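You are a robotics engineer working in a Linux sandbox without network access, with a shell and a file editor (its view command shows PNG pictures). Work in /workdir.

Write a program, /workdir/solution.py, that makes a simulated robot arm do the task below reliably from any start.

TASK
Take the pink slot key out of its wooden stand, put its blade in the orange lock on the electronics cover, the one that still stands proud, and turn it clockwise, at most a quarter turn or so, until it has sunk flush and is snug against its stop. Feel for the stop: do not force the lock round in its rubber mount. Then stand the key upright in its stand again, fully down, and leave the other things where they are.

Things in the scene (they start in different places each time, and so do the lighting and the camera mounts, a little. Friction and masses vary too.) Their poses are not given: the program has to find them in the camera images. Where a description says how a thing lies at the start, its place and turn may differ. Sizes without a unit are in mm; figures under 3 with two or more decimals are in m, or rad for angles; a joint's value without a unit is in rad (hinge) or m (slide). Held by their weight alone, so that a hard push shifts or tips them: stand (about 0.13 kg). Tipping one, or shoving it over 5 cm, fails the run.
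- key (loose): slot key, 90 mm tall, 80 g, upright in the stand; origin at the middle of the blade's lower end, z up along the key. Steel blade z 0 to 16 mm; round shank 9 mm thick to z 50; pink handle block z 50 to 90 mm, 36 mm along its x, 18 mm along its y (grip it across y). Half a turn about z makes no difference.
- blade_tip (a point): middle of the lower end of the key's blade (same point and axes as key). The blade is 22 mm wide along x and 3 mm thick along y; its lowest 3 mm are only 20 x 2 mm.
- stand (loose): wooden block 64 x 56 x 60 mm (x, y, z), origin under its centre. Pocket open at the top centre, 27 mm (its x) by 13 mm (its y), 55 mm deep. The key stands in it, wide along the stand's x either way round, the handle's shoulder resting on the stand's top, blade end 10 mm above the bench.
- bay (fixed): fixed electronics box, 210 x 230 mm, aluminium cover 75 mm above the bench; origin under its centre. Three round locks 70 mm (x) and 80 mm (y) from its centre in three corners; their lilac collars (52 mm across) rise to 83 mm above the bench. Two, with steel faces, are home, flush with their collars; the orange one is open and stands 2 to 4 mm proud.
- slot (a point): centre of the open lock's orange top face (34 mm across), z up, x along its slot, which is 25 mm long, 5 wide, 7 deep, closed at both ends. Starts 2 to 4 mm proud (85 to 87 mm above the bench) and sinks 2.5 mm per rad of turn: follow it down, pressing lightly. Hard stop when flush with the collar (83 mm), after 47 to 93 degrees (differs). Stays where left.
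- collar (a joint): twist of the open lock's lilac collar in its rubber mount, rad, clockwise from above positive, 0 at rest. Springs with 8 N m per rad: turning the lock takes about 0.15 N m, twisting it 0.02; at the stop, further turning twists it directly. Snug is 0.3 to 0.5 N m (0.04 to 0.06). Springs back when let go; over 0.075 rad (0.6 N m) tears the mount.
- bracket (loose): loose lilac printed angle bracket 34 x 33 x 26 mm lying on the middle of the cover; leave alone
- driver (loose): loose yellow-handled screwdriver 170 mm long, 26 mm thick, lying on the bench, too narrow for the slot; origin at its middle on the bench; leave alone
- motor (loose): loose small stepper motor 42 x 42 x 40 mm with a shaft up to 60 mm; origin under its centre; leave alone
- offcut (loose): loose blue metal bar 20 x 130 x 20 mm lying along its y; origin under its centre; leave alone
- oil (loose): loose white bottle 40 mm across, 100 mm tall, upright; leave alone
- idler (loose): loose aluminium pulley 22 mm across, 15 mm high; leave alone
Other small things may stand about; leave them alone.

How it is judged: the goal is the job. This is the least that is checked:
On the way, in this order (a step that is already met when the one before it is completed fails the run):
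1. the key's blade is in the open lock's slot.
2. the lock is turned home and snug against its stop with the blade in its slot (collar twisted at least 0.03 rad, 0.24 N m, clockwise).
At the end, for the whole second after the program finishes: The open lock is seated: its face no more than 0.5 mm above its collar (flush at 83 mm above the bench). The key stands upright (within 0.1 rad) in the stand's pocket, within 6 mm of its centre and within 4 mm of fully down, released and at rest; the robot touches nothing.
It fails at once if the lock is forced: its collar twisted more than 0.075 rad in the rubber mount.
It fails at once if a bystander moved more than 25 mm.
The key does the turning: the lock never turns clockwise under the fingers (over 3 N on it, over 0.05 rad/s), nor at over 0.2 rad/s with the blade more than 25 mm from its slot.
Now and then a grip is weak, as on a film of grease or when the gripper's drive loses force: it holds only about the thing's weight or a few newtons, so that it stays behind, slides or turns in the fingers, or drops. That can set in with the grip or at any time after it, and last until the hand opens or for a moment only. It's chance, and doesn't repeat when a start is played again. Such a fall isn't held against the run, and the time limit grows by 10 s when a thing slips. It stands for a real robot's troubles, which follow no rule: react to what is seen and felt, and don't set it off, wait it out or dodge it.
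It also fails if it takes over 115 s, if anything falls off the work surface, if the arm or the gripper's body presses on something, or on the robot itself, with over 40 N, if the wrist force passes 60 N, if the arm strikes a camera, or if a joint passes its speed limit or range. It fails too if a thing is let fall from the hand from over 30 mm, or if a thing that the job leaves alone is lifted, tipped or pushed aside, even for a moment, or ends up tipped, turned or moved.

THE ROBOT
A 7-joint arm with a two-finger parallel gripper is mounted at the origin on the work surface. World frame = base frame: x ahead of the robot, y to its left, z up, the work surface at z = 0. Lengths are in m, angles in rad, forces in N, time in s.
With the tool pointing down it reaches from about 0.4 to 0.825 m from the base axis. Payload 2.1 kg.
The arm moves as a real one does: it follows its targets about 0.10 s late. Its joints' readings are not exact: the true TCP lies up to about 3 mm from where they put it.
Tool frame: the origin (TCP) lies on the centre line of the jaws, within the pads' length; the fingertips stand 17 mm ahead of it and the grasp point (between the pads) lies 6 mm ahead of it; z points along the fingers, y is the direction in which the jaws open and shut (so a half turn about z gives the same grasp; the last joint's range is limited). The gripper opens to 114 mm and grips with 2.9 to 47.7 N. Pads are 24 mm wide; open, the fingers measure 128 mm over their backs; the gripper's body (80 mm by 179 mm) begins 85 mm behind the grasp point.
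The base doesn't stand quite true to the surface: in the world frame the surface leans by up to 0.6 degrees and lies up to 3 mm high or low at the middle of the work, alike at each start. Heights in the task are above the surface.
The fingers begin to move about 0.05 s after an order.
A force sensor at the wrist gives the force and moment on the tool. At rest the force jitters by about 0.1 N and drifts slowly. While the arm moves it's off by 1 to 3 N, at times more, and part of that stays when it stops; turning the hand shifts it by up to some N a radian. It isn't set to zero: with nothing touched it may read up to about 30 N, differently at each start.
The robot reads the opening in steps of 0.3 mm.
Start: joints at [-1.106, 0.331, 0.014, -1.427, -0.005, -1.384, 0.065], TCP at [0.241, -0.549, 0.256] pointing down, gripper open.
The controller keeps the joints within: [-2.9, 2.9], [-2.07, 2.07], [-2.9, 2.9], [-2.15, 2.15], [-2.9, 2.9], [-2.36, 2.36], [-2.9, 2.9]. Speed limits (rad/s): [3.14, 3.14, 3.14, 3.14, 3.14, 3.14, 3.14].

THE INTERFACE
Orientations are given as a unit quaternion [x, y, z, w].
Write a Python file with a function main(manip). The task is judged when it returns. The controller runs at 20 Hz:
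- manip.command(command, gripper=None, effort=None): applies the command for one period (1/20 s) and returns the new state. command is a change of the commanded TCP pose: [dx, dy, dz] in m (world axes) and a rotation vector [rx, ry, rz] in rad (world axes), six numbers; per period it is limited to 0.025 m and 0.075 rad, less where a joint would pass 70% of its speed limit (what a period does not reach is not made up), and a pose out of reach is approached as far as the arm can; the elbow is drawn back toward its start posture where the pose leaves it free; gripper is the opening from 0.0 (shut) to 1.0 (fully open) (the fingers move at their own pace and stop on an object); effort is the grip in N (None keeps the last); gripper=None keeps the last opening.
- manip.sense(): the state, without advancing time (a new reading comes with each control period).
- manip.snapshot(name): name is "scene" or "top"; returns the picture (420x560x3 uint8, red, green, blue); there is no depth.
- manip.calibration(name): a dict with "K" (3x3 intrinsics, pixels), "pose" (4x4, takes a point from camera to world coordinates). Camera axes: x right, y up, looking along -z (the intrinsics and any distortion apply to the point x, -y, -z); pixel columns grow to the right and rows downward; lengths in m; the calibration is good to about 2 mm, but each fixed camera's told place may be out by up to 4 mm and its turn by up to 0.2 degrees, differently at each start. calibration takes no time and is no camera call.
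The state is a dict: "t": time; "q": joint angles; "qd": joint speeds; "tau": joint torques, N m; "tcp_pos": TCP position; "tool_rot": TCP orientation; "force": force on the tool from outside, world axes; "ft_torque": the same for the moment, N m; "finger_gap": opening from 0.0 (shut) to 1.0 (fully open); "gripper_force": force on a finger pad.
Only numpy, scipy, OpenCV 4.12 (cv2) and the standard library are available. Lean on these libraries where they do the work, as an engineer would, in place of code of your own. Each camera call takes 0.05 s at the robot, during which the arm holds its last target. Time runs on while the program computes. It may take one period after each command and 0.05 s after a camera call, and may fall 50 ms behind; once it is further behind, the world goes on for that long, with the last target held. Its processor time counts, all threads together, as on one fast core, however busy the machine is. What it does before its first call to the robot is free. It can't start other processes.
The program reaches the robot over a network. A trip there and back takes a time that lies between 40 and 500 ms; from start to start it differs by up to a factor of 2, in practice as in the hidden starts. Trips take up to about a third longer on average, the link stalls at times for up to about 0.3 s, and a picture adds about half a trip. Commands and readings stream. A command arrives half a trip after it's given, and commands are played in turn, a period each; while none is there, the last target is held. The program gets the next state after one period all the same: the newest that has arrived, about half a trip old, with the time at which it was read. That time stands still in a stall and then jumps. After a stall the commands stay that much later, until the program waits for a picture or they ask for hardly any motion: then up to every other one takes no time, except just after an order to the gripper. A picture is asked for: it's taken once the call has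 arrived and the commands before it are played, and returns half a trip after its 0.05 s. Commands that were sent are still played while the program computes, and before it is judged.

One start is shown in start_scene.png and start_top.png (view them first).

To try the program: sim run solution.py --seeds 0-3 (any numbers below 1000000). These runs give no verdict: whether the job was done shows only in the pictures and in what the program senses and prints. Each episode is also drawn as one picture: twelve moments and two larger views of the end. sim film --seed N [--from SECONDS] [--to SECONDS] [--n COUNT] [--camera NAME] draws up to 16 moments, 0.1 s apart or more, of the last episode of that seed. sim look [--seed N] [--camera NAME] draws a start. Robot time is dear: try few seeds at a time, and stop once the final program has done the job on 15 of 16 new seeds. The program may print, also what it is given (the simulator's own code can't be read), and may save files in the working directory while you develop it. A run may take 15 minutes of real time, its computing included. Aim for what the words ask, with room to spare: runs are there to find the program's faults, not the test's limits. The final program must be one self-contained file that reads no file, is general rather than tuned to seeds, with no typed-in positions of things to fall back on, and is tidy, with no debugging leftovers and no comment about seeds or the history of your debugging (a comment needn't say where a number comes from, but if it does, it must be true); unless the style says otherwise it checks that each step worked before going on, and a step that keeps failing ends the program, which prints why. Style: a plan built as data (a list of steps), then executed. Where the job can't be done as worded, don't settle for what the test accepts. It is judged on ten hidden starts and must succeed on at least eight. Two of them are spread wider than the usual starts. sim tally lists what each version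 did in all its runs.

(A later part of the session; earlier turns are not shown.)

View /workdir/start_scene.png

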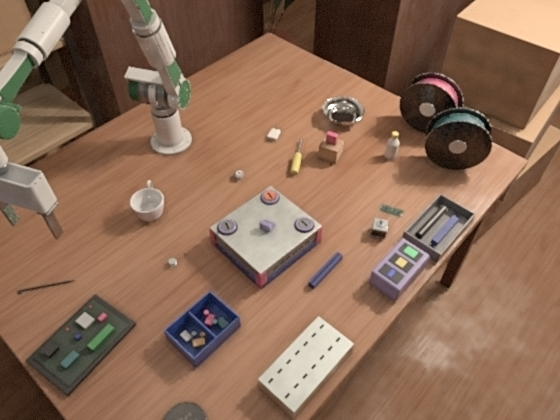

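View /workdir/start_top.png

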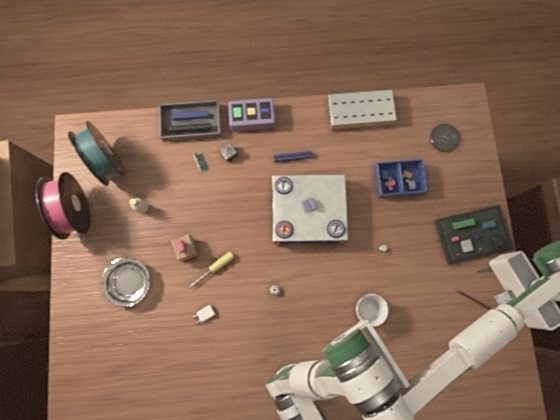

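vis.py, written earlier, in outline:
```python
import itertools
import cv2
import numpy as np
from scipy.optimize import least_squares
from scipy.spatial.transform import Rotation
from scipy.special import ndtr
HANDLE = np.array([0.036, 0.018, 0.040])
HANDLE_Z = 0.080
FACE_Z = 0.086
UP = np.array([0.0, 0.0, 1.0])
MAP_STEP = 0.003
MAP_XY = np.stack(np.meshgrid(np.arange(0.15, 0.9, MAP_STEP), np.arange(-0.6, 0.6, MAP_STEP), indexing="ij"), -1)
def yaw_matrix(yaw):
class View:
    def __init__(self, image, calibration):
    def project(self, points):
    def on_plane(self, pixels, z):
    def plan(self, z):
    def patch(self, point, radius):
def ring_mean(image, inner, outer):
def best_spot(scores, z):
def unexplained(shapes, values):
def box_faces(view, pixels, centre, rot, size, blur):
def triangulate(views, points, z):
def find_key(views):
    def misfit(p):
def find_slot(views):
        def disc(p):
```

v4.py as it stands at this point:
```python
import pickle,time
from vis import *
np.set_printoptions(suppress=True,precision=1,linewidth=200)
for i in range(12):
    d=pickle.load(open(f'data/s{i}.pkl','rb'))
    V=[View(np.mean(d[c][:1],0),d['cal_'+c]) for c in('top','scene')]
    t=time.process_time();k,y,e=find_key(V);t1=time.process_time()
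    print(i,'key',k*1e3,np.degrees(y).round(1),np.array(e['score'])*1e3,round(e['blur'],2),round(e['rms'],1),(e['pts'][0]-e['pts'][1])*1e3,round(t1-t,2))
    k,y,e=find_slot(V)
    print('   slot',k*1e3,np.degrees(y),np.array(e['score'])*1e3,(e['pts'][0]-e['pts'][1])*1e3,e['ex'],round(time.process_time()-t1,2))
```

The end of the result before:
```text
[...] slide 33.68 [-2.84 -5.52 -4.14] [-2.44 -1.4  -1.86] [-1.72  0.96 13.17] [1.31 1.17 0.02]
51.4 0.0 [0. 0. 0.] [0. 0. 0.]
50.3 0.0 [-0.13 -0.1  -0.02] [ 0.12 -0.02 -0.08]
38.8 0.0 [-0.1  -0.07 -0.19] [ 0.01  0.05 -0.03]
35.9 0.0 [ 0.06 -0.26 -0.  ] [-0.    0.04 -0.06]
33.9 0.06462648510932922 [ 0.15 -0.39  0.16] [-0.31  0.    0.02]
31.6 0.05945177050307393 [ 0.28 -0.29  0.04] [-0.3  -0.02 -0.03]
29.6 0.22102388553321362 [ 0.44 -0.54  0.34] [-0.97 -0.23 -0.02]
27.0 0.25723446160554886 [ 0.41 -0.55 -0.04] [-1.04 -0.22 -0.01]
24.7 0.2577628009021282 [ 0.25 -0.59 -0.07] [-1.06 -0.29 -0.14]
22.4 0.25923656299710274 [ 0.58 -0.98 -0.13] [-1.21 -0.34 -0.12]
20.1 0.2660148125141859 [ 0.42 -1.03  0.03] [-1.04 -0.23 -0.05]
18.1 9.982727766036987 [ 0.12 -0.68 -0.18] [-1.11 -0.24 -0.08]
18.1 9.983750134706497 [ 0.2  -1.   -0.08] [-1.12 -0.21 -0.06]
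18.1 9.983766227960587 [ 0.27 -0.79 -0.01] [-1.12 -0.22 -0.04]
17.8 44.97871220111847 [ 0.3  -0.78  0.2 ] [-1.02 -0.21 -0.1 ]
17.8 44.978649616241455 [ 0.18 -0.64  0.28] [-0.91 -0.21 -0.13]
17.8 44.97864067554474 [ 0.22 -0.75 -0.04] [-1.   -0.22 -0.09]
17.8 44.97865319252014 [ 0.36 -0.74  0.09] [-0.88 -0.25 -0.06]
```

```bash
cd /workdir; cat >> vis.py <<'E'

STAND=np.array([.064,.056,.060])
def find_key2(views,stand=True,blur=None):
    scores = []
    for view in views:
        r, g, b = view.plan(HANDLE_Z)
        pink = np.minimum(r + b - 2 * g, r - g)
        scores.append(ring_mean(pink, 0, 0.012) - np.maximum(ring_mean(pink, 0.030, 0.042),0.03))
    spot, score = best_spot(scores, HANDLE_Z)
    W=14
    P=[]
    for view in views:
        u,v=np.round(view.project(spot)).astype(int)
        dv,du=np.mgrid[-W:W+1,-W:W+1]
        P.append((np.stack([u+du,v+dv],-1).reshape(-1,2).astype(float),view.rgb[v-W:v+W+1,u-W:u+W+1].astype(float)))
    def one(view,pixels,rgb,c,yaw,bl):
        rot=yaw_matrix(yaw)
        m=np.sum(box_faces(view,pixels,c,rot,HANDLE,.6),0).reshape(2*W+1,-1)
        Y=rgb@[.3,.59,.11]
        L=[m*Y,m,Y]
        if stand:
            s=np.sum(box_faces(view,pixels,c-UP*.05,rot,STAND,.6),0).reshape(2*W+1,-1)*(1-m)
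            L.append(s*Y)
        return unexplained([cv2.GaussianBlur(l,(0,0),bl).ravel() for l in L],(rgb@[1,-2,1]).ravel())
    def misfit(p):
        return np.concatenate([one(view,*pp,spot+np.append(sh,0),p[0],blur or p[5]) for view,pp,sh in zip(views,P,(p[1:3],p[3:5]))])
    start = min(([yaw, 0, 0, 0, 0,1.8] for yaw in np.arange(0, np.pi, 0.2)), key=lambda p: np.sum(misfit(np.array(p)) ** 2))
    fit = least_squares(misfit, start, x_scale=[0.1] + [0.002] * 4+[1], max_nfev=15)
    p=fit.x
    pts=[spot + np.append(s, 0) for s in (p[1:3], p[3:5])]
    return triangulate(views,pts,HANDLE_Z), p[0], dict(score=score,blur=p[5],rms=fit.fun.std(),pts=pts)
E
cat > v4.py <<'E'
import pickle,time,itertools
from vis import *
np.set_printoptions(suppress=True,precision=1,linewidth=200)
T=[]
for i in range(12):
    d=pickle.load(open(f'data/s{i}.pkl','rb'))
    V=[View(np.mean(d[c][:1],0),d['cal_'+c]) for c in('top','scene')]
    for st in (0,1):
        t=time.process_time();k,y,e=find_key2(V,st);t1=time.process_time()
        print(i,'key',k*1e3,np.degrees(y).round(1),round(e['blur'],2),round(e['rms'],1),e['pts'][0][:2]*1e3,(e['pts'][0]-e['pts'][1])*1e3,round(t1-t,2))
    for v,p in zip(V,e['pts']):
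        u,w=v.project(p).round().astype(int);im=cv2.resize(v.rgb[w-15:w+15,u-15:u+15].astype(np.uint8),(240,240),interpolation=cv2.INTER_CUBIC)
        C=np.array(list(itertools.product((-.5,.5),repeat=3)))
        q=(v.project(p+(C*HANDLE)@yaw_matrix(y).T)-[u-15,w-15]+.5)*8
        cv2.polylines(im,[cv2.convexHull(q.astype(np.int32))],True,(0,255,0));T.append(im)
    k,y,e=find_slot(V)
    print('   slot',(e['pts'][0]-e['pts'][1])*1e3)
cv2.imwrite(f'pics/key.png',np.vstack([np.hstack(T[r*6:r*6+6]) for r in range(4)])[...,::-1])
E
OMP_NUM_THREADS=1 python3 v4.py
```

View /workdir/pics/key.png

```text
0 key [408.  247.1  85. ] 4.3 1.48 5.4 [413.3 245.9] [ 16.5 -12.1   0. ] 0.14
0 key [408.3 246.8  84.5] 2.7 1.89 3.5 [413.1 245.9] [ 14.8 -10.4   0. ] 0.2
   slot [10.5 -4.8  0. ]
1 key [475.4 179.5  80.5] 10.6 1.8 6.5 [479.1 182.7] [7.1 6.3 0. ] 0.13
1 key [474.1 178.   79.9] 11.3 1.84 3.8 [476.  180.2] [3.3 5.  0. ] 0.19
   slot [-3.6  5.8  0. ]
2 key [555.7 345.8  83.9] 164.6 1.71 5.2 [559.9 344.9] [11.6 -9.9  0. ] 0.14
2 key [555.8 345.4  83.4] 163.7 1.84 4.1 [559.6 344.6] [10.4 -8.8  0. ] 0.22
   slot [ 9.2 -6.3  0. ]
3 key [604.  145.9  82.5] 27.6 1.49 7.0 [606.  144.1] [ 5.7 -7.8  0. ] 0.11
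3 key [604.2 145.1  81.6] 27.4 1.86 4.7 [605.4 143.8] [ 3.5 -5.5  0. ] 0.12
   slot [ 2.1 -3.5  0. ]
4 key [540.  221.1  84. ] 182.2 1.52 6.4 [543.1 218.5] [  9.9 -12.5   0. ] 0.13
4 key [540.3 220.8  83.2] 180.3 1.75 4.3 [542.8 218.7] [  8.  -10.2   0. ] 0.22
   slot [ 4.1 -6.1  0. ]
5 key [442.1 336.2  82.1] 17.5 1.76 5.6 [443.8 335.3] [ 6.  -6.6  0. ] 0.13
5 key [442.1 336.1  81.9] 15.3 1.88 3.6 [443.8 335.5] [ 5.5 -5.5  0. ] 0.22
   slot [ 1.9 -1.2  0. ]
6 key [430.4 291.8  81.9] 13.9 1.51 4.2 [431.  289.8] [ 3.7 -8.1  0. ] 0.1
6 key [430.6 291.7  81.7] 13.8 1.66 3.6 [431.  289.8] [ 3.2 -7.7  0. ] 0.16
   slot [ 0.6 -4.4  0. ]
7 key [615.1 166.4  82.9] 179.4 1.7 5.6 [617.6 164.4] [ 6.9 -9.2  0. ] 0.13
7 key [615.4 166.1  82.3] -1.3 1.86 4.3 [617.3 164.4] [ 5.3 -7.4  0. ] 0.2
   slot [ 1.9 -5.1  0. ]
8 key [399.  252.8  79.4] 147.1 1.53 4.3 [397.5 251.9] [-3.6 -0.8  0. ] 0.1
8 key [399.3 252.5  78.9] 146.8 1.78 2.9 [397.5 251.9] [-5.   0.7  0. ] 0.14
   slot [-5.7  0.5  0. ]
9 key [612.9 188.8  84.2] 27.0 1.63 5.1 [617.5 187. ] [ 11.8 -10.8   0. ] 0.13
9 key [612.7 188.4  83.6] 26.0 1.9 3.6 [616.6 186.7] [10.  -9.6  0. ] 0.16
   slot [ 7.6 -5.2  0. ]
10 key [501.2 346.5  82.6] 155.3 1.7 5.8 [502.  343.8] [  4.6 -11.7   0. ] 0.1
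10 key [501.4 345.9  82.1] 157.7 1.8 3.4 [501.6 343.4] [  3.  -10.2   0. ] 0.15
   slot [ 0.5 -5.5  0. ]
11 key [489.6 143.   81. ] 4.8 1.97 11.7 [493.2 145.5] [7.6 3.8 0. ] 0.1
11 key [486.5 141.4  81.4] 7.4 2.0 10.6 [487.8 140.6] [ 3.9 -3.9  0. ] 0.14
   slot [ 1.2 -0.7  0. ]
```

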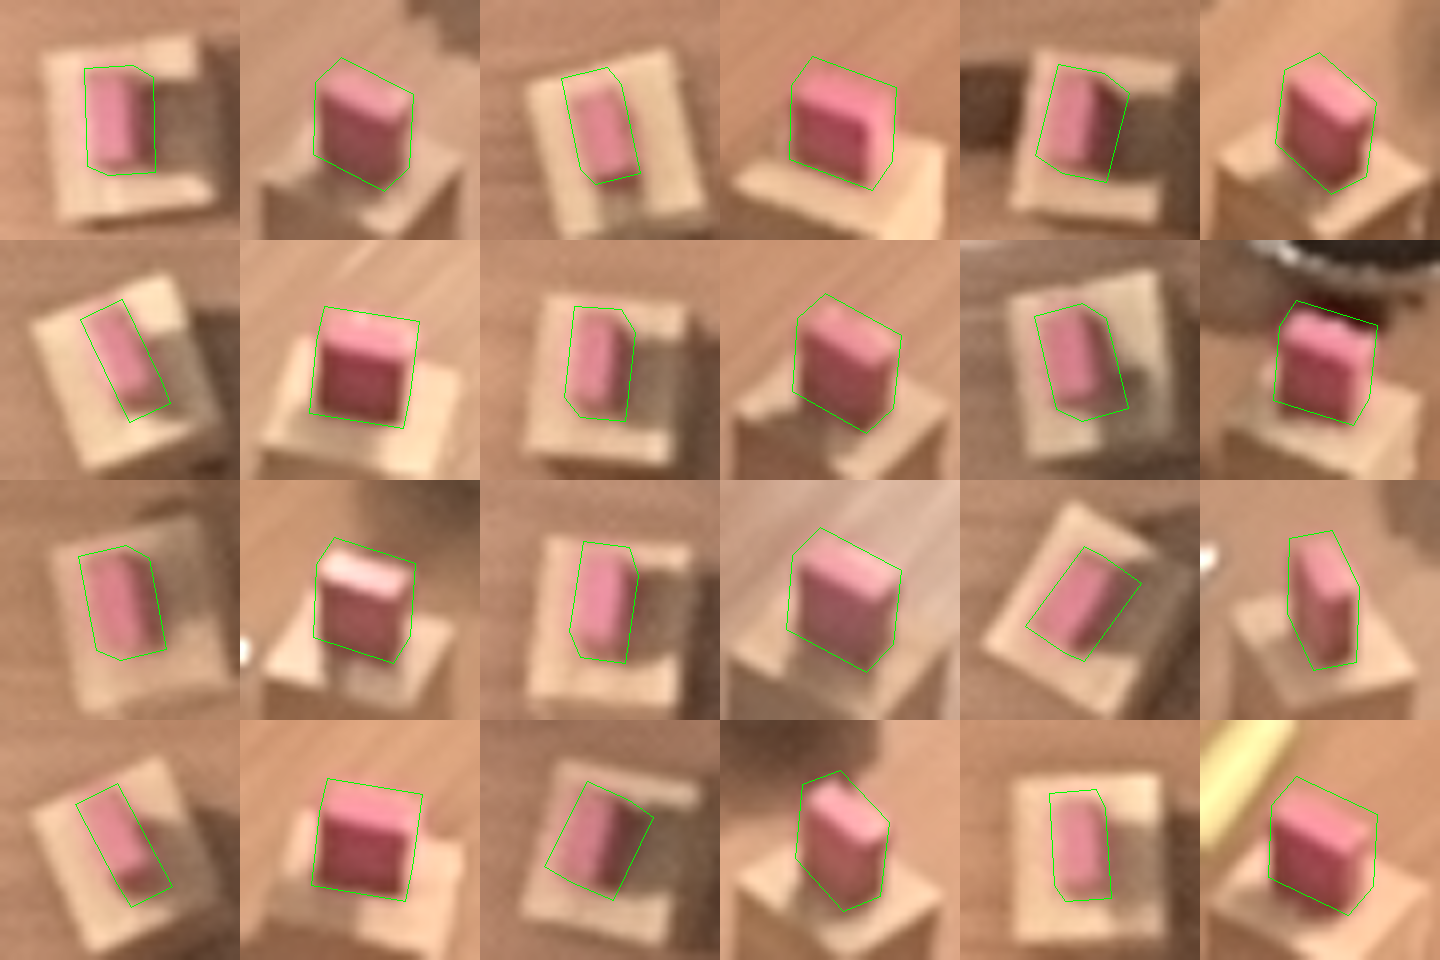

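```bash
cd /workdir; python3 - <<'E'
s=open('vis.py').read()
a=s.index("    def one(view"); b=s.index("    def misfit(p):\n        return np.concatenate([one")
s=s[:a]+'''    def one(view,pixels,rgb,c,yaw,bl):
        rot=yaw_matrix(yaw)
        hf=box_faces(view,pixels,c,rot,HANDLE,.7)
        m=np.sum(hf,0)
        sf=np.array(box_faces(view,pixels,c-UP*.05,rot,STAND,.7))*(1-m)
        sq=lambda a:a.reshape(2*W+1,-1)
        Y=(rgb@[.3,.59,.11]).ravel()
        L=[m*Y,m,Y,sf.sum(0)*Y]
        r1=unexplained([cv2.GaussianBlur(sq(l),(0,0),1.8).ravel() for l in L],(rgb@[1,-2,1]).ravel())
        hp=lambda a:(sq(a)-cv2.GaussianBlur(sq(a),(0,0),1.5)).ravel()
        r2=unexplained([hp(l) for l in [*hf,*sf]],hp(np.log(Y+10)*100))
        return np.r_[r1,r2*stand]
'''+s[b:]
s=s.replace("[0.002] * 4+[1], max_nfev=15)\n    p=fit.x\n    pts=[spot + np.append(s, 0) for s in (p[1:3], p[3:5])]\n    return triangulate(views,pts,HANDLE_Z), p[0], dict(score=score,blur=p[5],rms=fit.fun.std(),pts=pts)\n","[0.002] * 4+[1], max_nfev=15,loss='soft_l1',f_scale=4)\n    p=fit.x\n    pts=[spot + np.append(s, 0) for s in (p[1:3], p[3:5])]\n    return triangulate(views,pts,HANDLE_Z), p[0], dict(score=score,blur=p[5],rms=fit.fun.std(),pts=pts)\n").replace("W=14","W=18")
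open('vis.py','w').write(s)
s=open('v4.py').read().replace("(0,1):","(1,2):").replace("T.append(im)","q=(v.project(p-UP*.02+(C*STAND*[1,1,0])@yaw_matrix(y).T)-[u-15,w-15]+.5)*8;cv2.polylines(im,[cv2.convexHull(q.astype(np.int32))],True,(0,0,255));T.append(im)")
open('v4.py','w').write(s)
E
OMP_NUM_THREADS=1 python3 v4.py
```

View /workdir/pics/key.png

```text
0 key [408.4 246.7  83.7] 6.3 1.8 3.8 [412.4 246. ] [12.4 -8.4  0. ] 0.23
0 key [408.6 246.9  83.3] 6.6 1.8 6.2 [412.3 246.4] [11.3 -7.2  0. ] 0.28
   slot [10.5 -4.8  0. ]
1 key [471.8 176.8  79. ] 11.6 1.8 3.6 [471.6 178.1] [-1.6  4.4  0. ] 0.23
1 key [471.9 176.4  78.7] 11.5 1.8 5.8 [471.7 178. ] [-2.   5.7  0. ] 0.24
   slot [-3.6  5.8  0. ]
2 key [555.8 345.6  83. ] 168.8 1.8 4.9 [559.2 345.1] [ 9.2 -7.1  0. ] 0.29
2 key [555.9 345.5  82.6] 169.1 1.8 8.7 [559.1 345.2] [ 8.3 -6.1  0. ] 0.26
   slot [ 9.2 -6.3  0. ]
3 key [604.7 145.2  81.4] 23.7 1.8 4.3 [606.1 144.3] [ 3.8 -4.   0. ] 0.21
3 key [604.7 145.1  81.3] 22.9 1.8 6.9 [606.  144.4] [ 3.3 -3.5  0. ] 0.23
   slot [ 2.1 -3.5  0. ]
4 key [540.4 220.2  82.3] 0.7 1.8 3.9 [541.9 218.3] [ 5.1 -8.   0. ] 0.26
4 key [540.5 220.2  82. ] 0.8 1.8 6.3 [541.7 218.4] [ 4.4 -7.3  0. ] 0.24
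   slot [ 4.1 -6.1  0. ]
5 key [443.  336.1  81.3] 9.5 1.8 6.3 [444.9 336.6] [ 5.1 -1.6  0. ] 0.25
5 key [443.5 335.9  81. ] 9.1 1.8 11.5 [445.3 336.6] [ 4.5 -0.4  0. ] 0.26
   slot [ 1.9 -1.2  0. ]
6 key [431.4 290.6  80.4] 15.6 1.8 4.2 [430.5 289.1] [-1.  -3.9  0. ] 0.23
6 key [431.3 290.4  80.2] 15.7 1.8 7.0 [430.1 288.9] [-1.7 -3.7  0. ] 0.3
   slot [ 0.6 -4.4  0. ]
7 key [616.  165.8  81.7] 0.1 1.8 4.0 [617.4 164.6] [ 3.8 -5.4  0. ] 0.28
7 key [616.  165.8  81.4] 0.7 1.8 6.5 [616.9 164.6] [ 2.9 -5.1  0. ] 0.25
   slot [ 1.9 -5.1  0. ]
8 key [399.4 252.7  78.4] 150.0 1.8 3.8 [397.4 252.6] [-6.   2.8  0. ] 0.24
8 key [399.5 253.   78.1] 150.9 1.8 6.5 [397.3 253.1] [-6.7  3.9  0. ] 0.24
   slot [-5.7  0.5  0. ]
9 key [613.3 188.8  83.7] 22.7 1.8 3.6 [617.9 187.7] [11.2 -8.3  0. ] 0.29
9 key [613.4 188.9  83.5] 21.9 1.8 5.8 [617.9 188. ] [10.9 -7.4  0. ] 0.25
   slot [ 7.6 -5.2  0. ]
10 key [501.8 346.1  80.9] 167.7 1.8 4.0 [501.4 344.3] [ 0.4 -6.   0. ] 0.23
10 key [502.  346.2  80.6] 169.0 1.8 6.6 [501.1 344.6] [-0.7 -4.9  0. ] 0.28
   slot [ 0.5 -5.5  0. ]
11 key [486.8 139.7  80.3] 5.3 1.8 8.9 [487.2 139.7] [ 1.2 -0.4  0. ] 0.25
11 key [486.8 139.5  80. ] 5.5 1.8 10.3 [487.2 139.9] [0.6 0.9 0. ] 0.27
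   slot [ 1.2 -0.7  0. ]
```

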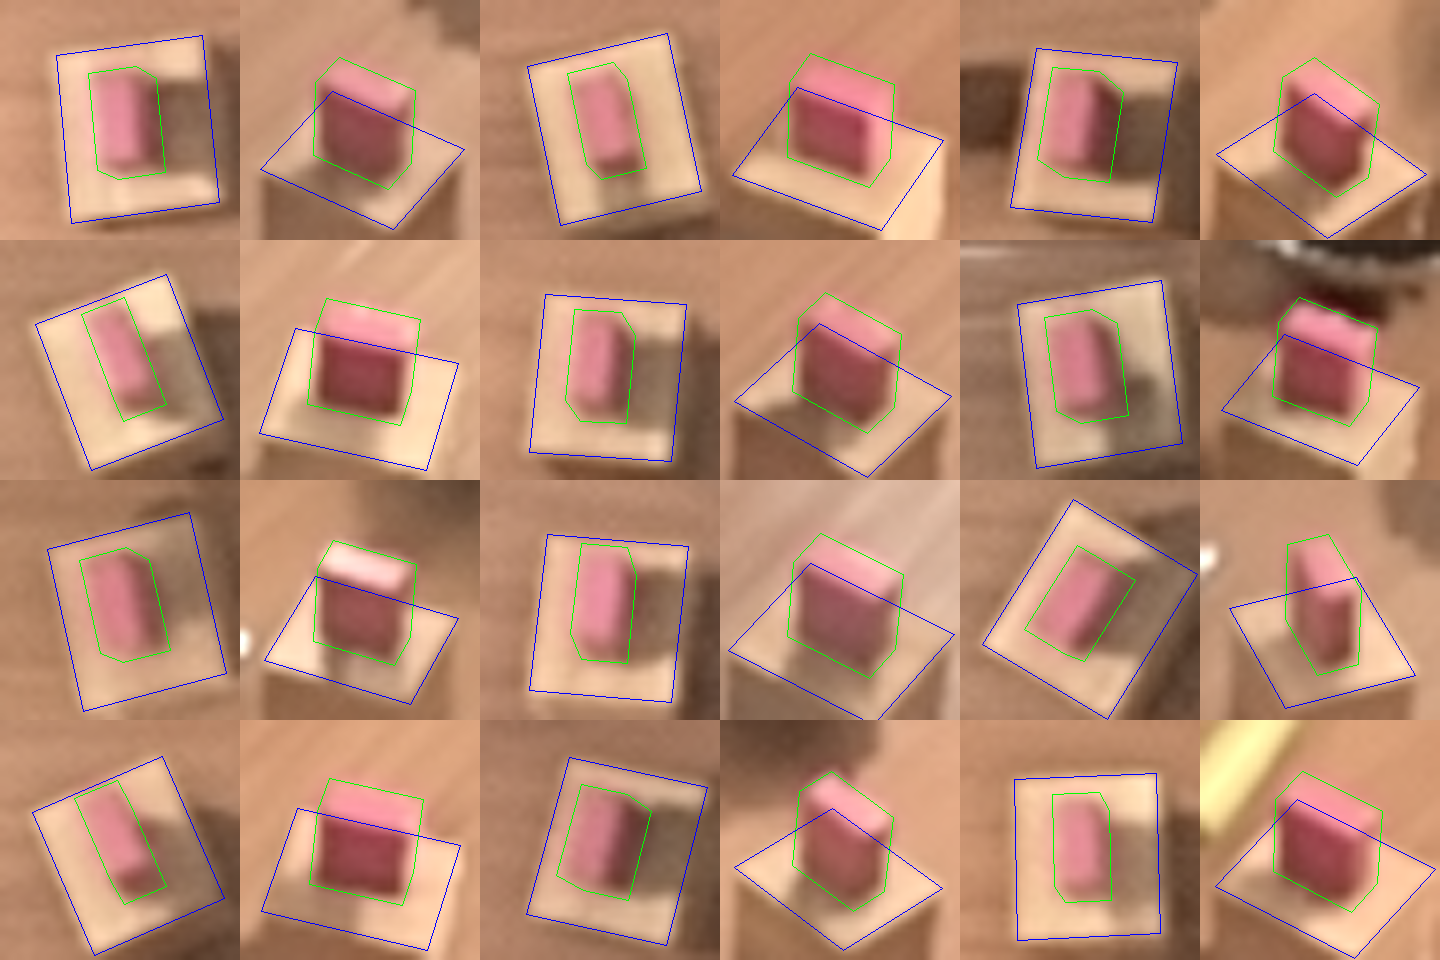

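```bash
cd /workdir; cat > solution.py <<'E'
"""Close the open quarter-turn lock with the slot key and put the key back in its stand.

The cameras give the key and the lock to within several millimetres, and their headings.
The rest is felt: the fingers centre on the handle, and the blade finds the lock's axis by
touching its round collar from opposite sides. PLAN, at the end of the file, lists the steps.
"""
from collections import Counter, deque
from dataclasses import dataclass
from typing import Callable

import cv2
import numpy as np
from scipy.optimize import least_squares
from scipy.spatial.transform import Rotation
from scipy.special import ndtr

cv2.setNumThreads(1)

# The things (m, rad); heights are above the bench.
HANDLE = np.array([0.036, 0.018, 0.040])
STAND = np.array([0.064, 0.056, 0.060])
SLOT = np.array([0.025, 0.005, 0.007])
HANDLE_Z = 0.080            # middle of the handle of the stowed key
STOWED_TIP_Z = 0.010
FACE_Z = 0.086              # open lock's face, give or take 1 mm
FACE_RADIUS = 0.017
COLLAR_RADIUS = 0.026
BLADE_HALF = np.array([0.0105, 0.00125])    # between the blade's tip and its full section
SINK_PER_RAD = 0.0025
LEAST_TURN, MOST_TURN = np.radians([47, 93])
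BACKLASH = 0.2              # play of the blade in the slot
MOUNT_STIFFNESS = 8.0       # N m / rad
SNUG = 0.40                 # N m

# The robot.
PERIOD = 0.05
FULL_GAP = 0.114
GRIP_FORCE = 45.0
GRIP_RAISE = 0.005          # TCP above the middle of the handle
KEY_REACH = HANDLE_Z + GRIP_RAISE - STOWED_TIP_Z    # TCP to blade tip
TRAVEL_Z = 0.215
PRESS_STIFFNESS = 3300.0    # N / m, arm pressing down
WRIST_STIFFNESS = 30.0      # N m / rad, about the tool axis
FIRM_PRESS = 7.0            # N; a sound grip bears this without sliding
LIGHT_PRESS = 3.0           # N
TOUCH_MOMENT = 0.12         # N m at the wrist, from a sideways touch of the blade

UP = np.array([0.0, 0.0, 1.0])
LUMA = np.array([0.30, 0.59, 0.11])
MAP_STEP = 0.003
MAP_XY = np.stack(np.meshgrid(np.arange(0.1, 0.9, MAP_STEP), np.arange(-0.6, 0.6, MAP_STEP),
                              indexing="ij"), axis=-1)


class StepFailed(Exception):
    """A step did not work; `resume` names the step to go on from, if not the usual one."""

    def __init__(self, why, resume=None):
        super().__init__(why)
        self.resume = resume


def heading(yaw):
    """Matrix whose columns are the axes of an upright thing turned by yaw."""
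    return Rotation.from_rotvec(UP * yaw).as_matrix()


def hand_down(yaw):
    return Rotation.from_euler("xz", [np.pi, yaw])


def azimuth(point):
    return np.arctan2(point[1], point[0])


def nearest_half_turn(yaw, wanted):
    return wanted + (yaw - wanted + np.pi / 2) % np.pi - np.pi / 2


def at_height(point, z):
    return np.array([point[0], point[1], z])


# ---------------------------------------------------------------- vision

class View:
    """One picture with its camera model."""

    def __init__(self, image, calibration):
        self.rgb = np.asarray(image, np.float32)
        self.K = np.asarray(calibration["K"])
        pose = np.asarray(calibration["pose"])
        self.origin, self.axes = pose[:3, 3], pose[:3, :3] * [1, -1, -1]

    def project(self, points):
        p = (points - self.origin) @ self.axes @ self.K.T
        return p[..., :2] / p[..., 2:]

    def on_plane(self, pixels, z):
        rays = np.insert(pixels, 2, 1.0, axis=-1) @ np.linalg.inv(self.K).T @ self.axes.T
        return self.origin + rays * ((z - self.origin[2]) / rays[..., 2:])

    def colour_map(self, z):
        """Shares of red, green and blue on the MAP_XY grid at height z."""
        pixels = self.project(np.insert(MAP_XY, 2, z, axis=-1)).astype(np.float32)
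        rgb = cv2.remap(self.rgb, pixels, None, cv2.INTER_LINEAR)
        return np.moveaxis(rgb / (rgb.sum(axis=-1, keepdims=True) + 30), 2, 0)

    def patch(self, point, half):
        """Pixel coordinates and colours of a square around a world point."""
        centre = np.round(self.project(point))
        steps = np.arange(-half, half + 1)
        rgb = cv2.getRectSubPix(self.rgb, (len(steps),) * 2, tuple(centre))
        return centre + np.stack(np.meshgrid(steps, steps), axis=-1), rgb.astype(float)

    def rectangle(self, pixels, middle, half_a, half_b):
        """How much of each pixel a rectangle in the world covers."""
        m, a, b = self.project(np.array([middle, middle + half_a, middle + half_b]))
        to_local = np.linalg.pinv(np.column_stack([a - m, b - m]))
        local = (pixels - m) @ to_local.T
        soft = 0.7 * np.linalg.norm(to_local, axis=1)
        return (ndtr((local + 1) / soft) - ndtr((local - 1) / soft)).prod(axis=-1)

    def box(self, pixels, middle, axes, size):
        """Cover of each of the three faces of a box that look toward the camera."""
        halves = (axes * size / 2).T
        return np.array([
            self.rectangle(pixels, middle + out * np.sign(out @ (self.origin - middle)),
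                           halves[i - 1], halves[i - 2])
            for i, out in enumerate(halves)])


def ring_mean(image, inner, outer):
    n = int(outer / MAP_STEP)
    radius = np.hypot(*np.mgrid[-n:n + 1, -n:n + 1]) * MAP_STEP
    kernel = ((radius >= inner) & (radius <= outer)).astype(np.float32)
    return cv2.filter2D(image, -1, kernel / kernel.sum())


def best_spot(views, z, likeness, least, what):
    """The place at height z that looks most like the thing in all views at once."""
    score = np.min([likeness(*view.colour_map(z)) for view in views], axis=0)
    cell = np.unravel_index(score.argmax(), score.shape)
    if score[cell] < least:
        raise StepFailed(f"cannot see the {what}")
    return at_height(MAP_XY[cell], z)


def like_handle(r, g, b):
    pink = np.minimum(r + b - 2 * g, r - g)
    return ring_mean(pink, 0, 0.012) - np.maximum(ring_mean(pink, 0.030, 0.042), 0.03)


def like_open_lock(r, g, b):
    return np.minimum(ring_mean(r - g, 0, 0.013) - ring_mean(r - g, 0.022, 0.034),
                      ring_mean(r - b, 0, 0.013) - ring_mean(r - b, 0.020, 0.026))


def unexplained(shapes, image):
    """What is left of an image once the best blend of the shapes is taken from it."""
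    basis = np.column_stack([np.ones(image.size), *map(np.ravel, shapes)])
    return image.ravel() - basis @ np.linalg.lstsq(basis, image.ravel(), rcond=1e-7)[0]


def fit_pose(misfit, start, yaws):
    """Minimise misfit([yaw, lengths...]) from the best of the given headings."""
    guess = min((np.r_[yaw, start] for yaw in yaws), key=lambda p: np.abs(misfit(p)).sum())
    return least_squares(misfit, guess, x_scale=[0.1] + [0.002] * len(start),
                         loss="soft_l1", f_scale=5.0, max_nfev=12).x


def triangulate(views, points):
    """The point nearest to each view's ray through its point, and to the points' height."""
    rows, values = [UP], [points[0][2]]
    for view, point in zip(views, points):
        ray = (point - view.origin) / np.linalg.norm(point - view.origin)
        across = np.eye(3) - np.outer(ray, ray)
        rows.extend(across)
        values.extend(across @ point)
    return np.linalg.lstsq(np.array(rows), np.array(values), rcond=None)[0]


def smooth(image):
    """Blur as the cameras blur colour; they keep brightness sharp."""
    return cv2.GaussianBlur(image, (0, 0), 1.8)


def find_stowed_key(views):
    """Middle of the handle and its heading, from a model of the handle on its stand."""
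    spot = best_spot(views, HANDLE_Z, like_handle, 0.06, "key in its stand")
    patches = [view.patch(spot, 18) for view in views]

    def middles(p):
        return [spot + at_height(shift, 0) for shift in p[1:].reshape(-1, 2)]

    def misfit(p):
        axes, errors = heading(p[0]), []
        for view, (pixels, rgb), middle in zip(views, patches, middles(p)):
            handle = view.box(pixels, middle, axes, HANDLE)
            cover = handle.sum(axis=0)
            below = middle - UP * (HANDLE_Z - STAND[2] / 2)
            stand = view.box(pixels, below, axes, STAND) * (1 - cover)
            luma = rgb @ LUMA
            tints = [cover * luma, cover, luma, stand.sum(axis=0) * luma]
            errors.append(unexplained(map(smooth, tints), rgb @ [1, -2, 1]))
            shade = 150 * np.log(luma + 10)
            errors.append(unexplained([face - smooth(face) for face in (*handle, *stand)],
                                      shade - smooth(shade)))
        return np.concatenate(errors)

    best = fit_pose(misfit, np.zeros(2 * len(views)), np.arange(0, np.pi, 0.2))
    return triangulate(views, middles(best)), best[0]


def fit_slot(view, spot):
    """Centre of the orange disc near spot, and the heading of the dark slot in it."""
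    pixels, rgb = view.patch(spot, 12)
    xy = view.on_plane(pixels, FACE_Z)[..., :2]
    lock = np.linalg.norm(xy - spot[:2], axis=-1) < COLLAR_RADIUS

    def disc_misfit(centre):
        disc = ndtr((FACE_RADIUS - np.linalg.norm(xy[lock] - centre, axis=-1)) / 0.004)
        return unexplained([disc], rgb[lock] @ [1, 0, -1])

    centre = least_squares(disc_misfit, spot[:2], x_scale=0.002).x
    face = np.linalg.norm(xy - centre, axis=-1) < 0.85 * FACE_RADIUS

    def slot_misfit(p):
        along, across, _ = (heading(p[0]) * SLOT / 2).T
        slot = view.rectangle(pixels[face], at_height(p[1:], FACE_Z), along, across)
        return unexplained([slot, *(xy[face] - centre).T], rgb[face] @ LUMA)

    best = fit_pose(slot_misfit, centre, np.arange(0, np.pi, 0.2))
    return at_height((centre + best[1:]) / 2, FACE_Z), best[0]


def find_slot(views):
    spot = best_spot(views, FACE_Z, like_open_lock, 0.045, "orange lock")
    centres, yaws = zip(*(fit_slot(view, spot) for view in views))
    return triangulate(views, centres), np.angle(np.exp(2j * np.array(yaws)).sum()) / 2


# ---------------------------------------------------------------- the arm

class Arm:
    """Keeps the commanded pose and the latest readings; offers free and guarded moves."""

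    def __init__(self, manip):
        self.manip = manip
        self.readings = deque([manip.sense()], maxlen=5)
        self.anchor()
        self.tare()

    @property
    def state(self):
        return self.readings[-1]

    @property
    def gap(self):
        return self.state["finger_gap"] * FULL_GAP

    @property
    def hand(self):
        return Rotation.from_quat(self.state["tool_rot"])

    @property
    def stance(self):
        """Where an untilted hand's TCP would be with the blade's tip where it is now."""
        return self.state["tcp_pos"] + KEY_REACH * (self.hand.apply(UP) + UP)

    @property
    def press(self):
        return self.state["force"][2] - self.force_zero[2]

    @property
    def moment(self):
        return self.state["ft_torque"] - self.moment_zero

    def yaw_from(self, rot):
        """Measured turn of the hand, anticlockwise, from an orientation."""
        return (self.hand * rot.inv()).as_rotvec()[2]

    def anchor(self):
        """Take the measured pose as the commanded one; the arm must be free and at rest."""
        self.pos, self.rot = np.array(self.state["tcp_pos"]), self.hand

    def tare(self):
        self.force_zero = np.mean([s["force"] for s in self.readings], axis=0)
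        self.moment_zero = np.mean([s["ft_torque"] for s in self.readings], axis=0)

    def look(self):
        return [View(self.manip.snapshot(name), self.manip.calibration(name))
                for name in ("top", "scene")]

    def step(self, pos=None, rot=None, gap=None, effort=None):
        pos = self.pos if pos is None else pos
        rot = self.rot if rot is None else rot
        change = np.r_[pos - self.pos, (rot * self.rot.inv()).as_rotvec()]
        state = self.manip.command(change, None if gap is None else gap / FULL_GAP, effort)
        self.pos, self.rot = pos, rot
        if state["t"] > self.state["t"]:
            self.readings.append(state)

    def wait(self, seconds, until=lambda: False):
        """Hold still for a time by the robot's clock, or until a condition is met."""
        end = self.state["t"] + seconds
        while self.state["t"] < end and not until():
            self.step()

    def settle(self, within=0.0015):
        """Wait until the arm has caught up with its target and is at rest."""
        def arrived():
            path = [s["tcp_pos"] for s in self.readings]
            return (np.ptp(path, axis=0).max() < within / 3 and abs(self.yaw_from(self.rot)) < 0.02
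                    and np.linalg.norm(path[-1] - self.pos) < within)
        self.wait(1.5, arrived)

    def follow(self, path, rot=None, speed=0.4):
        """Run smoothly along path(0..1) while turning the hand to rot."""
        first = self.rot
        turn = np.zeros(3) if rot is None else (rot * first.inv()).as_rotvec()
        length = np.linalg.norm(np.diff([path(s) for s in np.linspace(0, 1, 9)], axis=0), axis=1).sum()
        seconds = max(np.pi / 2 * length / speed, 1.3 * np.linalg.norm(turn), 3 * np.sqrt(length))
        for phase in np.linspace(0, np.pi, int(seconds / PERIOD) + 3)[1:]:
            s = (1 - np.cos(phase)) / 2
            self.step(path(s), Rotation.from_rotvec(turn * s) * first)

    def move(self, pos, rot=None, speed=0.4):
        start = self.pos
        self.follow(lambda s: start + s * (pos - start), rot, speed)

    def swing(self, pos, rot=None, around=np.zeros(3), speed=0.4):
        """Move along an arc about a vertical axis, by default the robot's base."""
        a, b = (complex(*(p - around)[:2]) for p in (self.pos, pos))
        z = self.pos[2]

        def path(s):
            xy = a * (b / a) ** s
            return np.array([around[0] + xy.real, around[1] + xy.imag, z + s * (pos[2] - z)])
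        self.follow(path, rot, speed)

    def feel(self, direction, limit, speed, touched):
        """Creep along direction until touched(), or the blade has passed the point limit.

        The target never runs far ahead of the last reading, so a late reading cannot
        turn into a large force.
        """
        lead = 0.006 if direction[2] else 0.012
        end = self.state["t"] + 3 + 2 * abs((limit - self.pos) @ direction) / speed
        while (limit - self.stance) @ direction > 0 and self.state["t"] < end:
            room = lead - (self.pos - self.stance) @ direction
            self.step(self.pos + direction * np.clip(room, 0, speed * PERIOD))
            if touched():
                return True
        return False

    def press_down(self, lowest, speed, force=FIRM_PRESS):
        """Lower the key until it bears the force; return the stance there, or None."""
        held = self.feel(-UP, UP * lowest, speed, lambda: self.press > force)
        stance = self.stance
        self.step(at_height(self.pos, stance[2]))
        return stance if held else None

    def open_hand(self, gap):
        self.step(gap=gap)
        self.wait(1.5, lambda: abs(self.gap - gap) < 0.002)

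    def grip(self):
        """Close gently, then firmly."""
        for gap in np.arange(self.gap, HANDLE[1] - 0.003, -0.001):
            self.step(gap=gap, effort=8.0)
        self.step(gap=0.0, effort=GRIP_FORCE)
        self.wait(1.2, lambda: self.state["gripper_force"] > 0.8 * GRIP_FORCE)

    @property
    def holding(self):
        return self.gap > HANDLE[1] - 0.004


# ---------------------------------------------------------------- the steps

@dataclass
class Job:
    """What has been learnt so far. Stances are TCP positions with the key in the hand."""
    arm: Arm
    key: np.ndarray = None          # middle of the handle
    key_yaw: float = 0.0
    lock: np.ndarray = None         # centre of the open lock's face, as seen
    slot_yaw: float = 0.0
    stowed: np.ndarray = None       # stance with the key fully down in the stand
    on_face: np.ndarray = None      # stance with the blade on the middle of the lock's face
    turned: float = 0.0             # clockwise turn of the hand since entering the slot
    locked: bool = False


def require_key(arm):
    if not arm.holding:
        raise StepFailed("the key has left the fingers", "find key")


def rise(arm):
    arm.move(at_height(arm.pos, max(arm.pos[2], TRAVEL_Z)), speed=0.2)


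def regrip(arm, z):
    """Let go of the key, which rests on something, and take hold afresh at TCP height z."""
    arm.open_hand(HANDLE[1] + 0.010)
    arm.move(at_height(arm.pos, z), speed=0.05)
    arm.settle()
    arm.tare()
    arm.grip()
    require_key(arm)


def seat(arm, z):
    """Press the key onto what it rests on near height z, renewing the grip if it slides."""
    for _ in range(3):
        stance = arm.press_down(z - 0.004, 0.006)
        if stance is not None:
            return stance
        print("the key slides in the fingers: gripping again")
        regrip(arm, z)
    raise StepFailed("the grip stays weak")


def survey(job):
    views = job.arm.look()
    job.key, yaw = find_stowed_key(views)
    job.key_yaw = nearest_half_turn(yaw, azimuth(job.key))
    job.lock, yaw = find_slot(views)
    job.slot_yaw = nearest_half_turn(yaw, azimuth(job.lock) + 0.6)


def take_key(job):
    """Close on the handle, moving over to the side that is touched first."""
    arm, across = job.arm, heading(job.key_yaw)[:, 1]
    gap = HANDLE[1] + 0.032
    arm.step(gap=gap)
    arm.swing(job.key + UP * 0.09, hand_down(job.key_yaw))
    arm.move(job.key + UP * 0.05)
    arm.settle(0.006)
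    arm.wait(0.3)
    arm.anchor()
    arm.move(job.key + UP * GRIP_RAISE, hand_down(job.key_yaw))
    arm.settle()
    arm.tare()
    gap -= 0.008
    while gap > HANDLE[1] - 0.004:
        gap -= 0.015 * PERIOD
        arm.step(gap=gap, effort=8.0)
        push = arm.moment @ np.cross(-UP, across)
        if abs(push) > 0.035:
            shift = across * np.sign(push) * max(arm.gap - HANDLE[1], 0) / 2
            arm.step(gap=arm.gap)
            arm.move(arm.pos + shift)
            job.lock = job.lock + shift
            break
    arm.grip()
    require_key(arm)
    job.stowed = seat(arm, arm.pos[2])
    job.on_face = at_height(job.lock, job.stowed[2] + FACE_Z - STOWED_TIP_Z)


def lift_key(job):
    arm = job.arm
    arm.move(at_height(job.stowed, TRAVEL_Z), speed=0.12)
    require_key(arm)


def touch_face(job):
    """Find the face's height with the blade held askew, so that it cannot enter the slot."""
    arm, z = job.arm, job.on_face[2]
    arm.swing(at_height(job.on_face, TRAVEL_Z), hand_down(job.slot_yaw - 0.4), speed=0.3)
    arm.move(at_height(job.on_face, z + 0.03))
    arm.settle(0.004)
    require_key(arm)
    arm.tare()
    arm.press_down(z + 0.008, 0.015, 4.0)
    job.on_face[2] = seat(arm, z - 0.002)[2]


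def centre_on_collar(job):
    """Touch the collar's rim from four sides; its centre lies midway between opposite touches."""
    arm, axes = job.arm, heading(job.slot_yaw)
    centre = job.on_face - UP * 0.007
    for axis, spare in ((1, 0.011), (0, 0.011)):
        pass
    touches = {}
    for axis, side, spare in ((1, 1, 0.011), (0, 1, 0.011), (1, -1, 0.004), (0, -1, 0.004)):
        out, reach = axes[:, axis] * side, COLLAR_RADIUS + BLADE_HALF[axis]
        start = centre + out * (reach + spare)
        if touches:
            arm.swing(start, around=centre, speed=0.12)
        else:
            arm.move(arm.pos + UP * 0.008)
            arm.move(start + UP * 0.015, hand_down(job.slot_yaw))
            arm.move(start)
        arm.settle(0.003)
        arm.tare()
        if not arm.feel(-out, centre + out * (reach - spare), 0.012,
                        lambda: arm.moment @ np.cross(-UP, out) > TOUCH_MOMENT):
            require_key(arm)
            raise StepFailed("the blade did not meet the collar")
        touches[axis, side] = (arm.stance - job.on_face) @ out
        centre = centre + out * ((arm.stance - centre) @ out - reach)
        arm.move(centre + out * (reach + 0.010))
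    middle = [(touches[axis, 1] - touches[axis, -1]) / 2 for axis in (0, 1)]
    excess = [(touches[axis, 1] + touches[axis, -1]) / 2 - COLLAR_RADIUS - BLADE_HALF[axis] for axis in (0, 1)]
    print("middle", np.round(np.array(middle) * 1e3, 2), "excess", np.round(np.array(excess) * 1e3, 2))
    job.on_face = job.on_face + axes[:, :2] @ middle
    arm.move(at_height(arm.pos, job.on_face[2] + 0.006))


def insert_blade(job):
    arm, axes = job.arm, heading(job.slot_yaw)
    bottom = job.on_face[2] - SLOT[2]
    for dx, dy, dyaw in ((0, 0, 0), (0, 0.0008, 0), (0, -0.0008, 0), (0, 0, 0.06), (0, 0, -0.06)):
        arm.move(job.on_face + axes @ [dx, dy, 0.003], hand_down(job.slot_yaw + dyaw))
        arm.settle(0.0008)
        arm.tare()
        stance = arm.press_down(bottom - 0.003, 0.006, 4.0)
        print("depth", None if stance is None else (stance - job.on_face) @ axes * 1e3)
        require_key(arm)
        if stance is not None and stance[2] < bottom + 0.0015:
            job.slot_yaw += dyaw
            return
    raise StepFailed("the blade does not enter the slot")


def turn_lock(job):
    """Turn briskly while no stop is possible, then no further ahead than the mount can give."""
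    arm, entry = job.arm, hand_down(job.slot_yaw)
    ordered, snug_since, sag = job.turned, None, 0.0
    while True:
        job.turned, torque = -arm.yaw_from(entry), arm.moment[2]
        if torque < SNUG - 0.04:
            snug_since = None
        elif snug_since is None:
            snug_since = arm.state["t"]
        elif arm.state["t"] > snug_since + 0.4:
            break
        if job.turned > MOST_TURN + BACKLASH + 0.1:
            raise StepFailed("no stop after a quarter turn")
        safe = job.turned + (SNUG - torque) / MOUNT_STIFFNESS + SNUG / WRIST_STIFFNESS
        brisk = min(LEAST_TURN - 0.03, job.turned + 0.15) if torque < 0.3 else 0.0
        ordered += np.clip(max(safe, brisk) - ordered, -0.01, 0.015)
        sag = np.clip(sag + 1e-5 * (LIGHT_PRESS - arm.press), -0.002, 0.002)
        z = job.on_face[2] - SLOT[2] - SINK_PER_RAD * ordered - LIGHT_PRESS / PRESS_STIFFNESS - sag
        arm.step(at_height(arm.pos + 0.05 * (arm.stance - arm.pos), z), hand_down(job.slot_yaw - ordered))
    print(f"snug at {torque:.2f} N m after {np.degrees(job.turned):.0f} degrees")
    job.locked = True


def withdraw_blade(job):
    arm = job.arm
    arm.move(arm.stance, hand_down(job.slot_yaw - job.turned + SNUG / MOUNT_STIFFNESS + BACKLASH / 2))
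    arm.settle()
    seat(arm, arm.pos[2])
    arm.move(arm.pos + UP * 0.012, speed=0.03)
    rise(arm)
    require_key(arm)


def stow_key(job):
    arm, axes = job.arm, heading(job.key_yaw)
    rim = job.stowed[2] + STAND[2] - STOWED_TIP_Z
    arm.swing(at_height(job.stowed, TRAVEL_Z), hand_down(job.key_yaw), speed=0.3)
    arm.move(at_height(job.stowed, rim + 0.02))
    arm.settle()
    arm.tare()
    require_key(arm)
    stance = arm.press_down(job.stowed[2] + 0.005, 0.015, 3.0)
    if stance is None:
        stance = arm.press_down(job.stowed[2] - 0.003, 0.006, 3.0)
    print("stow", None if stance is None else (stance - job.stowed) @ axes * 1e3)


def release_key(job):
    arm = job.arm
    arm.move(arm.stance)
    arm.settle()
    arm.open_hand(HANDLE[1] + 0.032)
    rise(arm)
    arm.swing(heading(-0.6) @ arm.pos)
    arm.settle(0.006)
    print("key moved", (find_stowed_key(arm.look())[0] - job.key) * 1e3)


# ---------------------------------------------------------------- the plan

@dataclass(frozen=True)
class Step:
    name: str
    run: Callable[[Job], None]
    retry_from: str
    tries: int = 3


PLAN = [
    Step("survey", survey, "survey"),
    Step("take key", take_key, "take key"),
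    Step("lift key", lift_key, "take key"),
    Step("touch face", touch_face, "touch face"),
    Step("centre on collar", centre_on_collar, "touch face", 1),
    Step("insert blade", insert_blade, "touch face", 1),
    Step("turn lock", turn_lock, "turn lock", 1),
    Step("withdraw blade", withdraw_blade, "withdraw blade"),
    Step("stow key", stow_key, "stow key"),
    Step("release key", release_key, "release key"),
]


def main(manip):
    job, failures = Job(Arm(manip)), Counter()
    names, index = [step.name for step in PLAN], 0
    while index < len(PLAN):
        step = PLAN[index]
        print(f"{job.arm.state['t']:5.1f} s  {step.name}")
        try:
            step.run(job)
            index += 1
        except StepFailed as failure:
            failures[step.name] += 1
            print(f"{step.name} failed: {failure}")
            if failures[step.name] >= step.tries or failure.resume:
                print("giving up")
                return
            index = names.index(failure.resume or step.retry_from)
    print("done: the lock is snug and the key is in its stand")
E
cat > harness.py <<'E'

import pickle as _pk, builtins as _b
_main=main; _L=[]; _P=[]; _tag=['']; _J=[]
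def print(*a):
    s=' '.join(map(str,a))
    if ' s  ' in s: _tag[0]=s.split(' s  ')[1]
    _b.print(s)
_step=Arm.step
def _logstep(self,*a,**k):
    _step(self,*a,**k); _L.append(dict(self.state,cp=self.pos.copy(),cq=self.rot.as_quat(),tag=_tag[0],m0=self.moment_zero,f0=self.force_zero))
Arm.step=_logstep
class _M:
    def __init__(s,m): s.m=m; s.sense=m.sense; s.calibration=m.calibration; s.command=m.command
    def snapshot(s,n):
        im=s.m.snapshot(n); _P.append((n,im,s.m.calibration(n),s.m.sense())); return im
def main(m):
    np.set_printoptions(suppress=True,precision=2)
    tag='%d'%(abs(m.calibration('top')['pose'][0,3])*1e6); _b.print('log',tag)
    M=_M(m)
    if 'inject' in globals(): inject(M)
    try: _main(M)
    finally: _pk.dump((_L,_P),open('data/r%s.pkl'%tag,'wb'))
E
cat solution.py harness.py > dev.py; sim run dev.py --seeds 0-2
```

```text
seed 0: ran (66.18 s, 0.62 s of it while the program computed)
  peaks (forces smoothed over 0.04 s; joint_speed as a share of its limit): {'wrist_N': 12.59, 'joint_speed': 0.24}
  printed:
    log 274709
      0.0 s  survey
      0.0 s  take key
     10.8 s  lift key
     12.6 s  touch face
     19.7 s  centre on collar
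    middle [2.17 0.49] excess [-1.94 -1.14]
     34.2 s  insert blade
    depth [ 0.26  0.56 -6.78]
     38.2 s  turn lock
    snug at 0.40 N m after 65 degrees
     45.3 s  withdraw blade
     48.0 s  stow key
    stow [2.17 1.22 0.06]
     59.5 s  release key
    key moved [0.28 1.28 0.03]
    done: the lock is snug and the key is in its stand
seed 1: ran (32.94 s, 0.33 s of it while the program computed)
  peaks (forces smoothed over 0.04 s; joint_speed as a share of its limit): {'wrist_N': 13.59, 'joint_speed': 0.28}
  printed:
    log 259553
      0.0 s  survey
      0.0 s  take key
     10.6 s  lift key
     12.4 s  touch face
     18.9 s  centre on collar
    centre on collar failed: the blade did not meet the collar
    giving up
seed 2: ran (38.37 s, 0.34 s of it while the program computed)
  peaks (forces smoothed over 0.04 s; joint_speed as a share of its limit): {'wrist_N': 13.25, 'joint_speed': 0.25}
  printed:
    log 269212
      0.0 s  survey
      0.0 s  take key
     12.2 s  lift key
     14.0 s  touch face
     22.6 s  centre on collar
    centre on collar failed: the blade did not meet the collar
    giving up
seed 0 drawn, picture: /workdir/pics/film_19_0.png
seed 1 drawn, picture: /workdir/pics/film_19_1.png
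seed 2 drawn, picture: /workdir/pics/film_19_2.png
3 run
```

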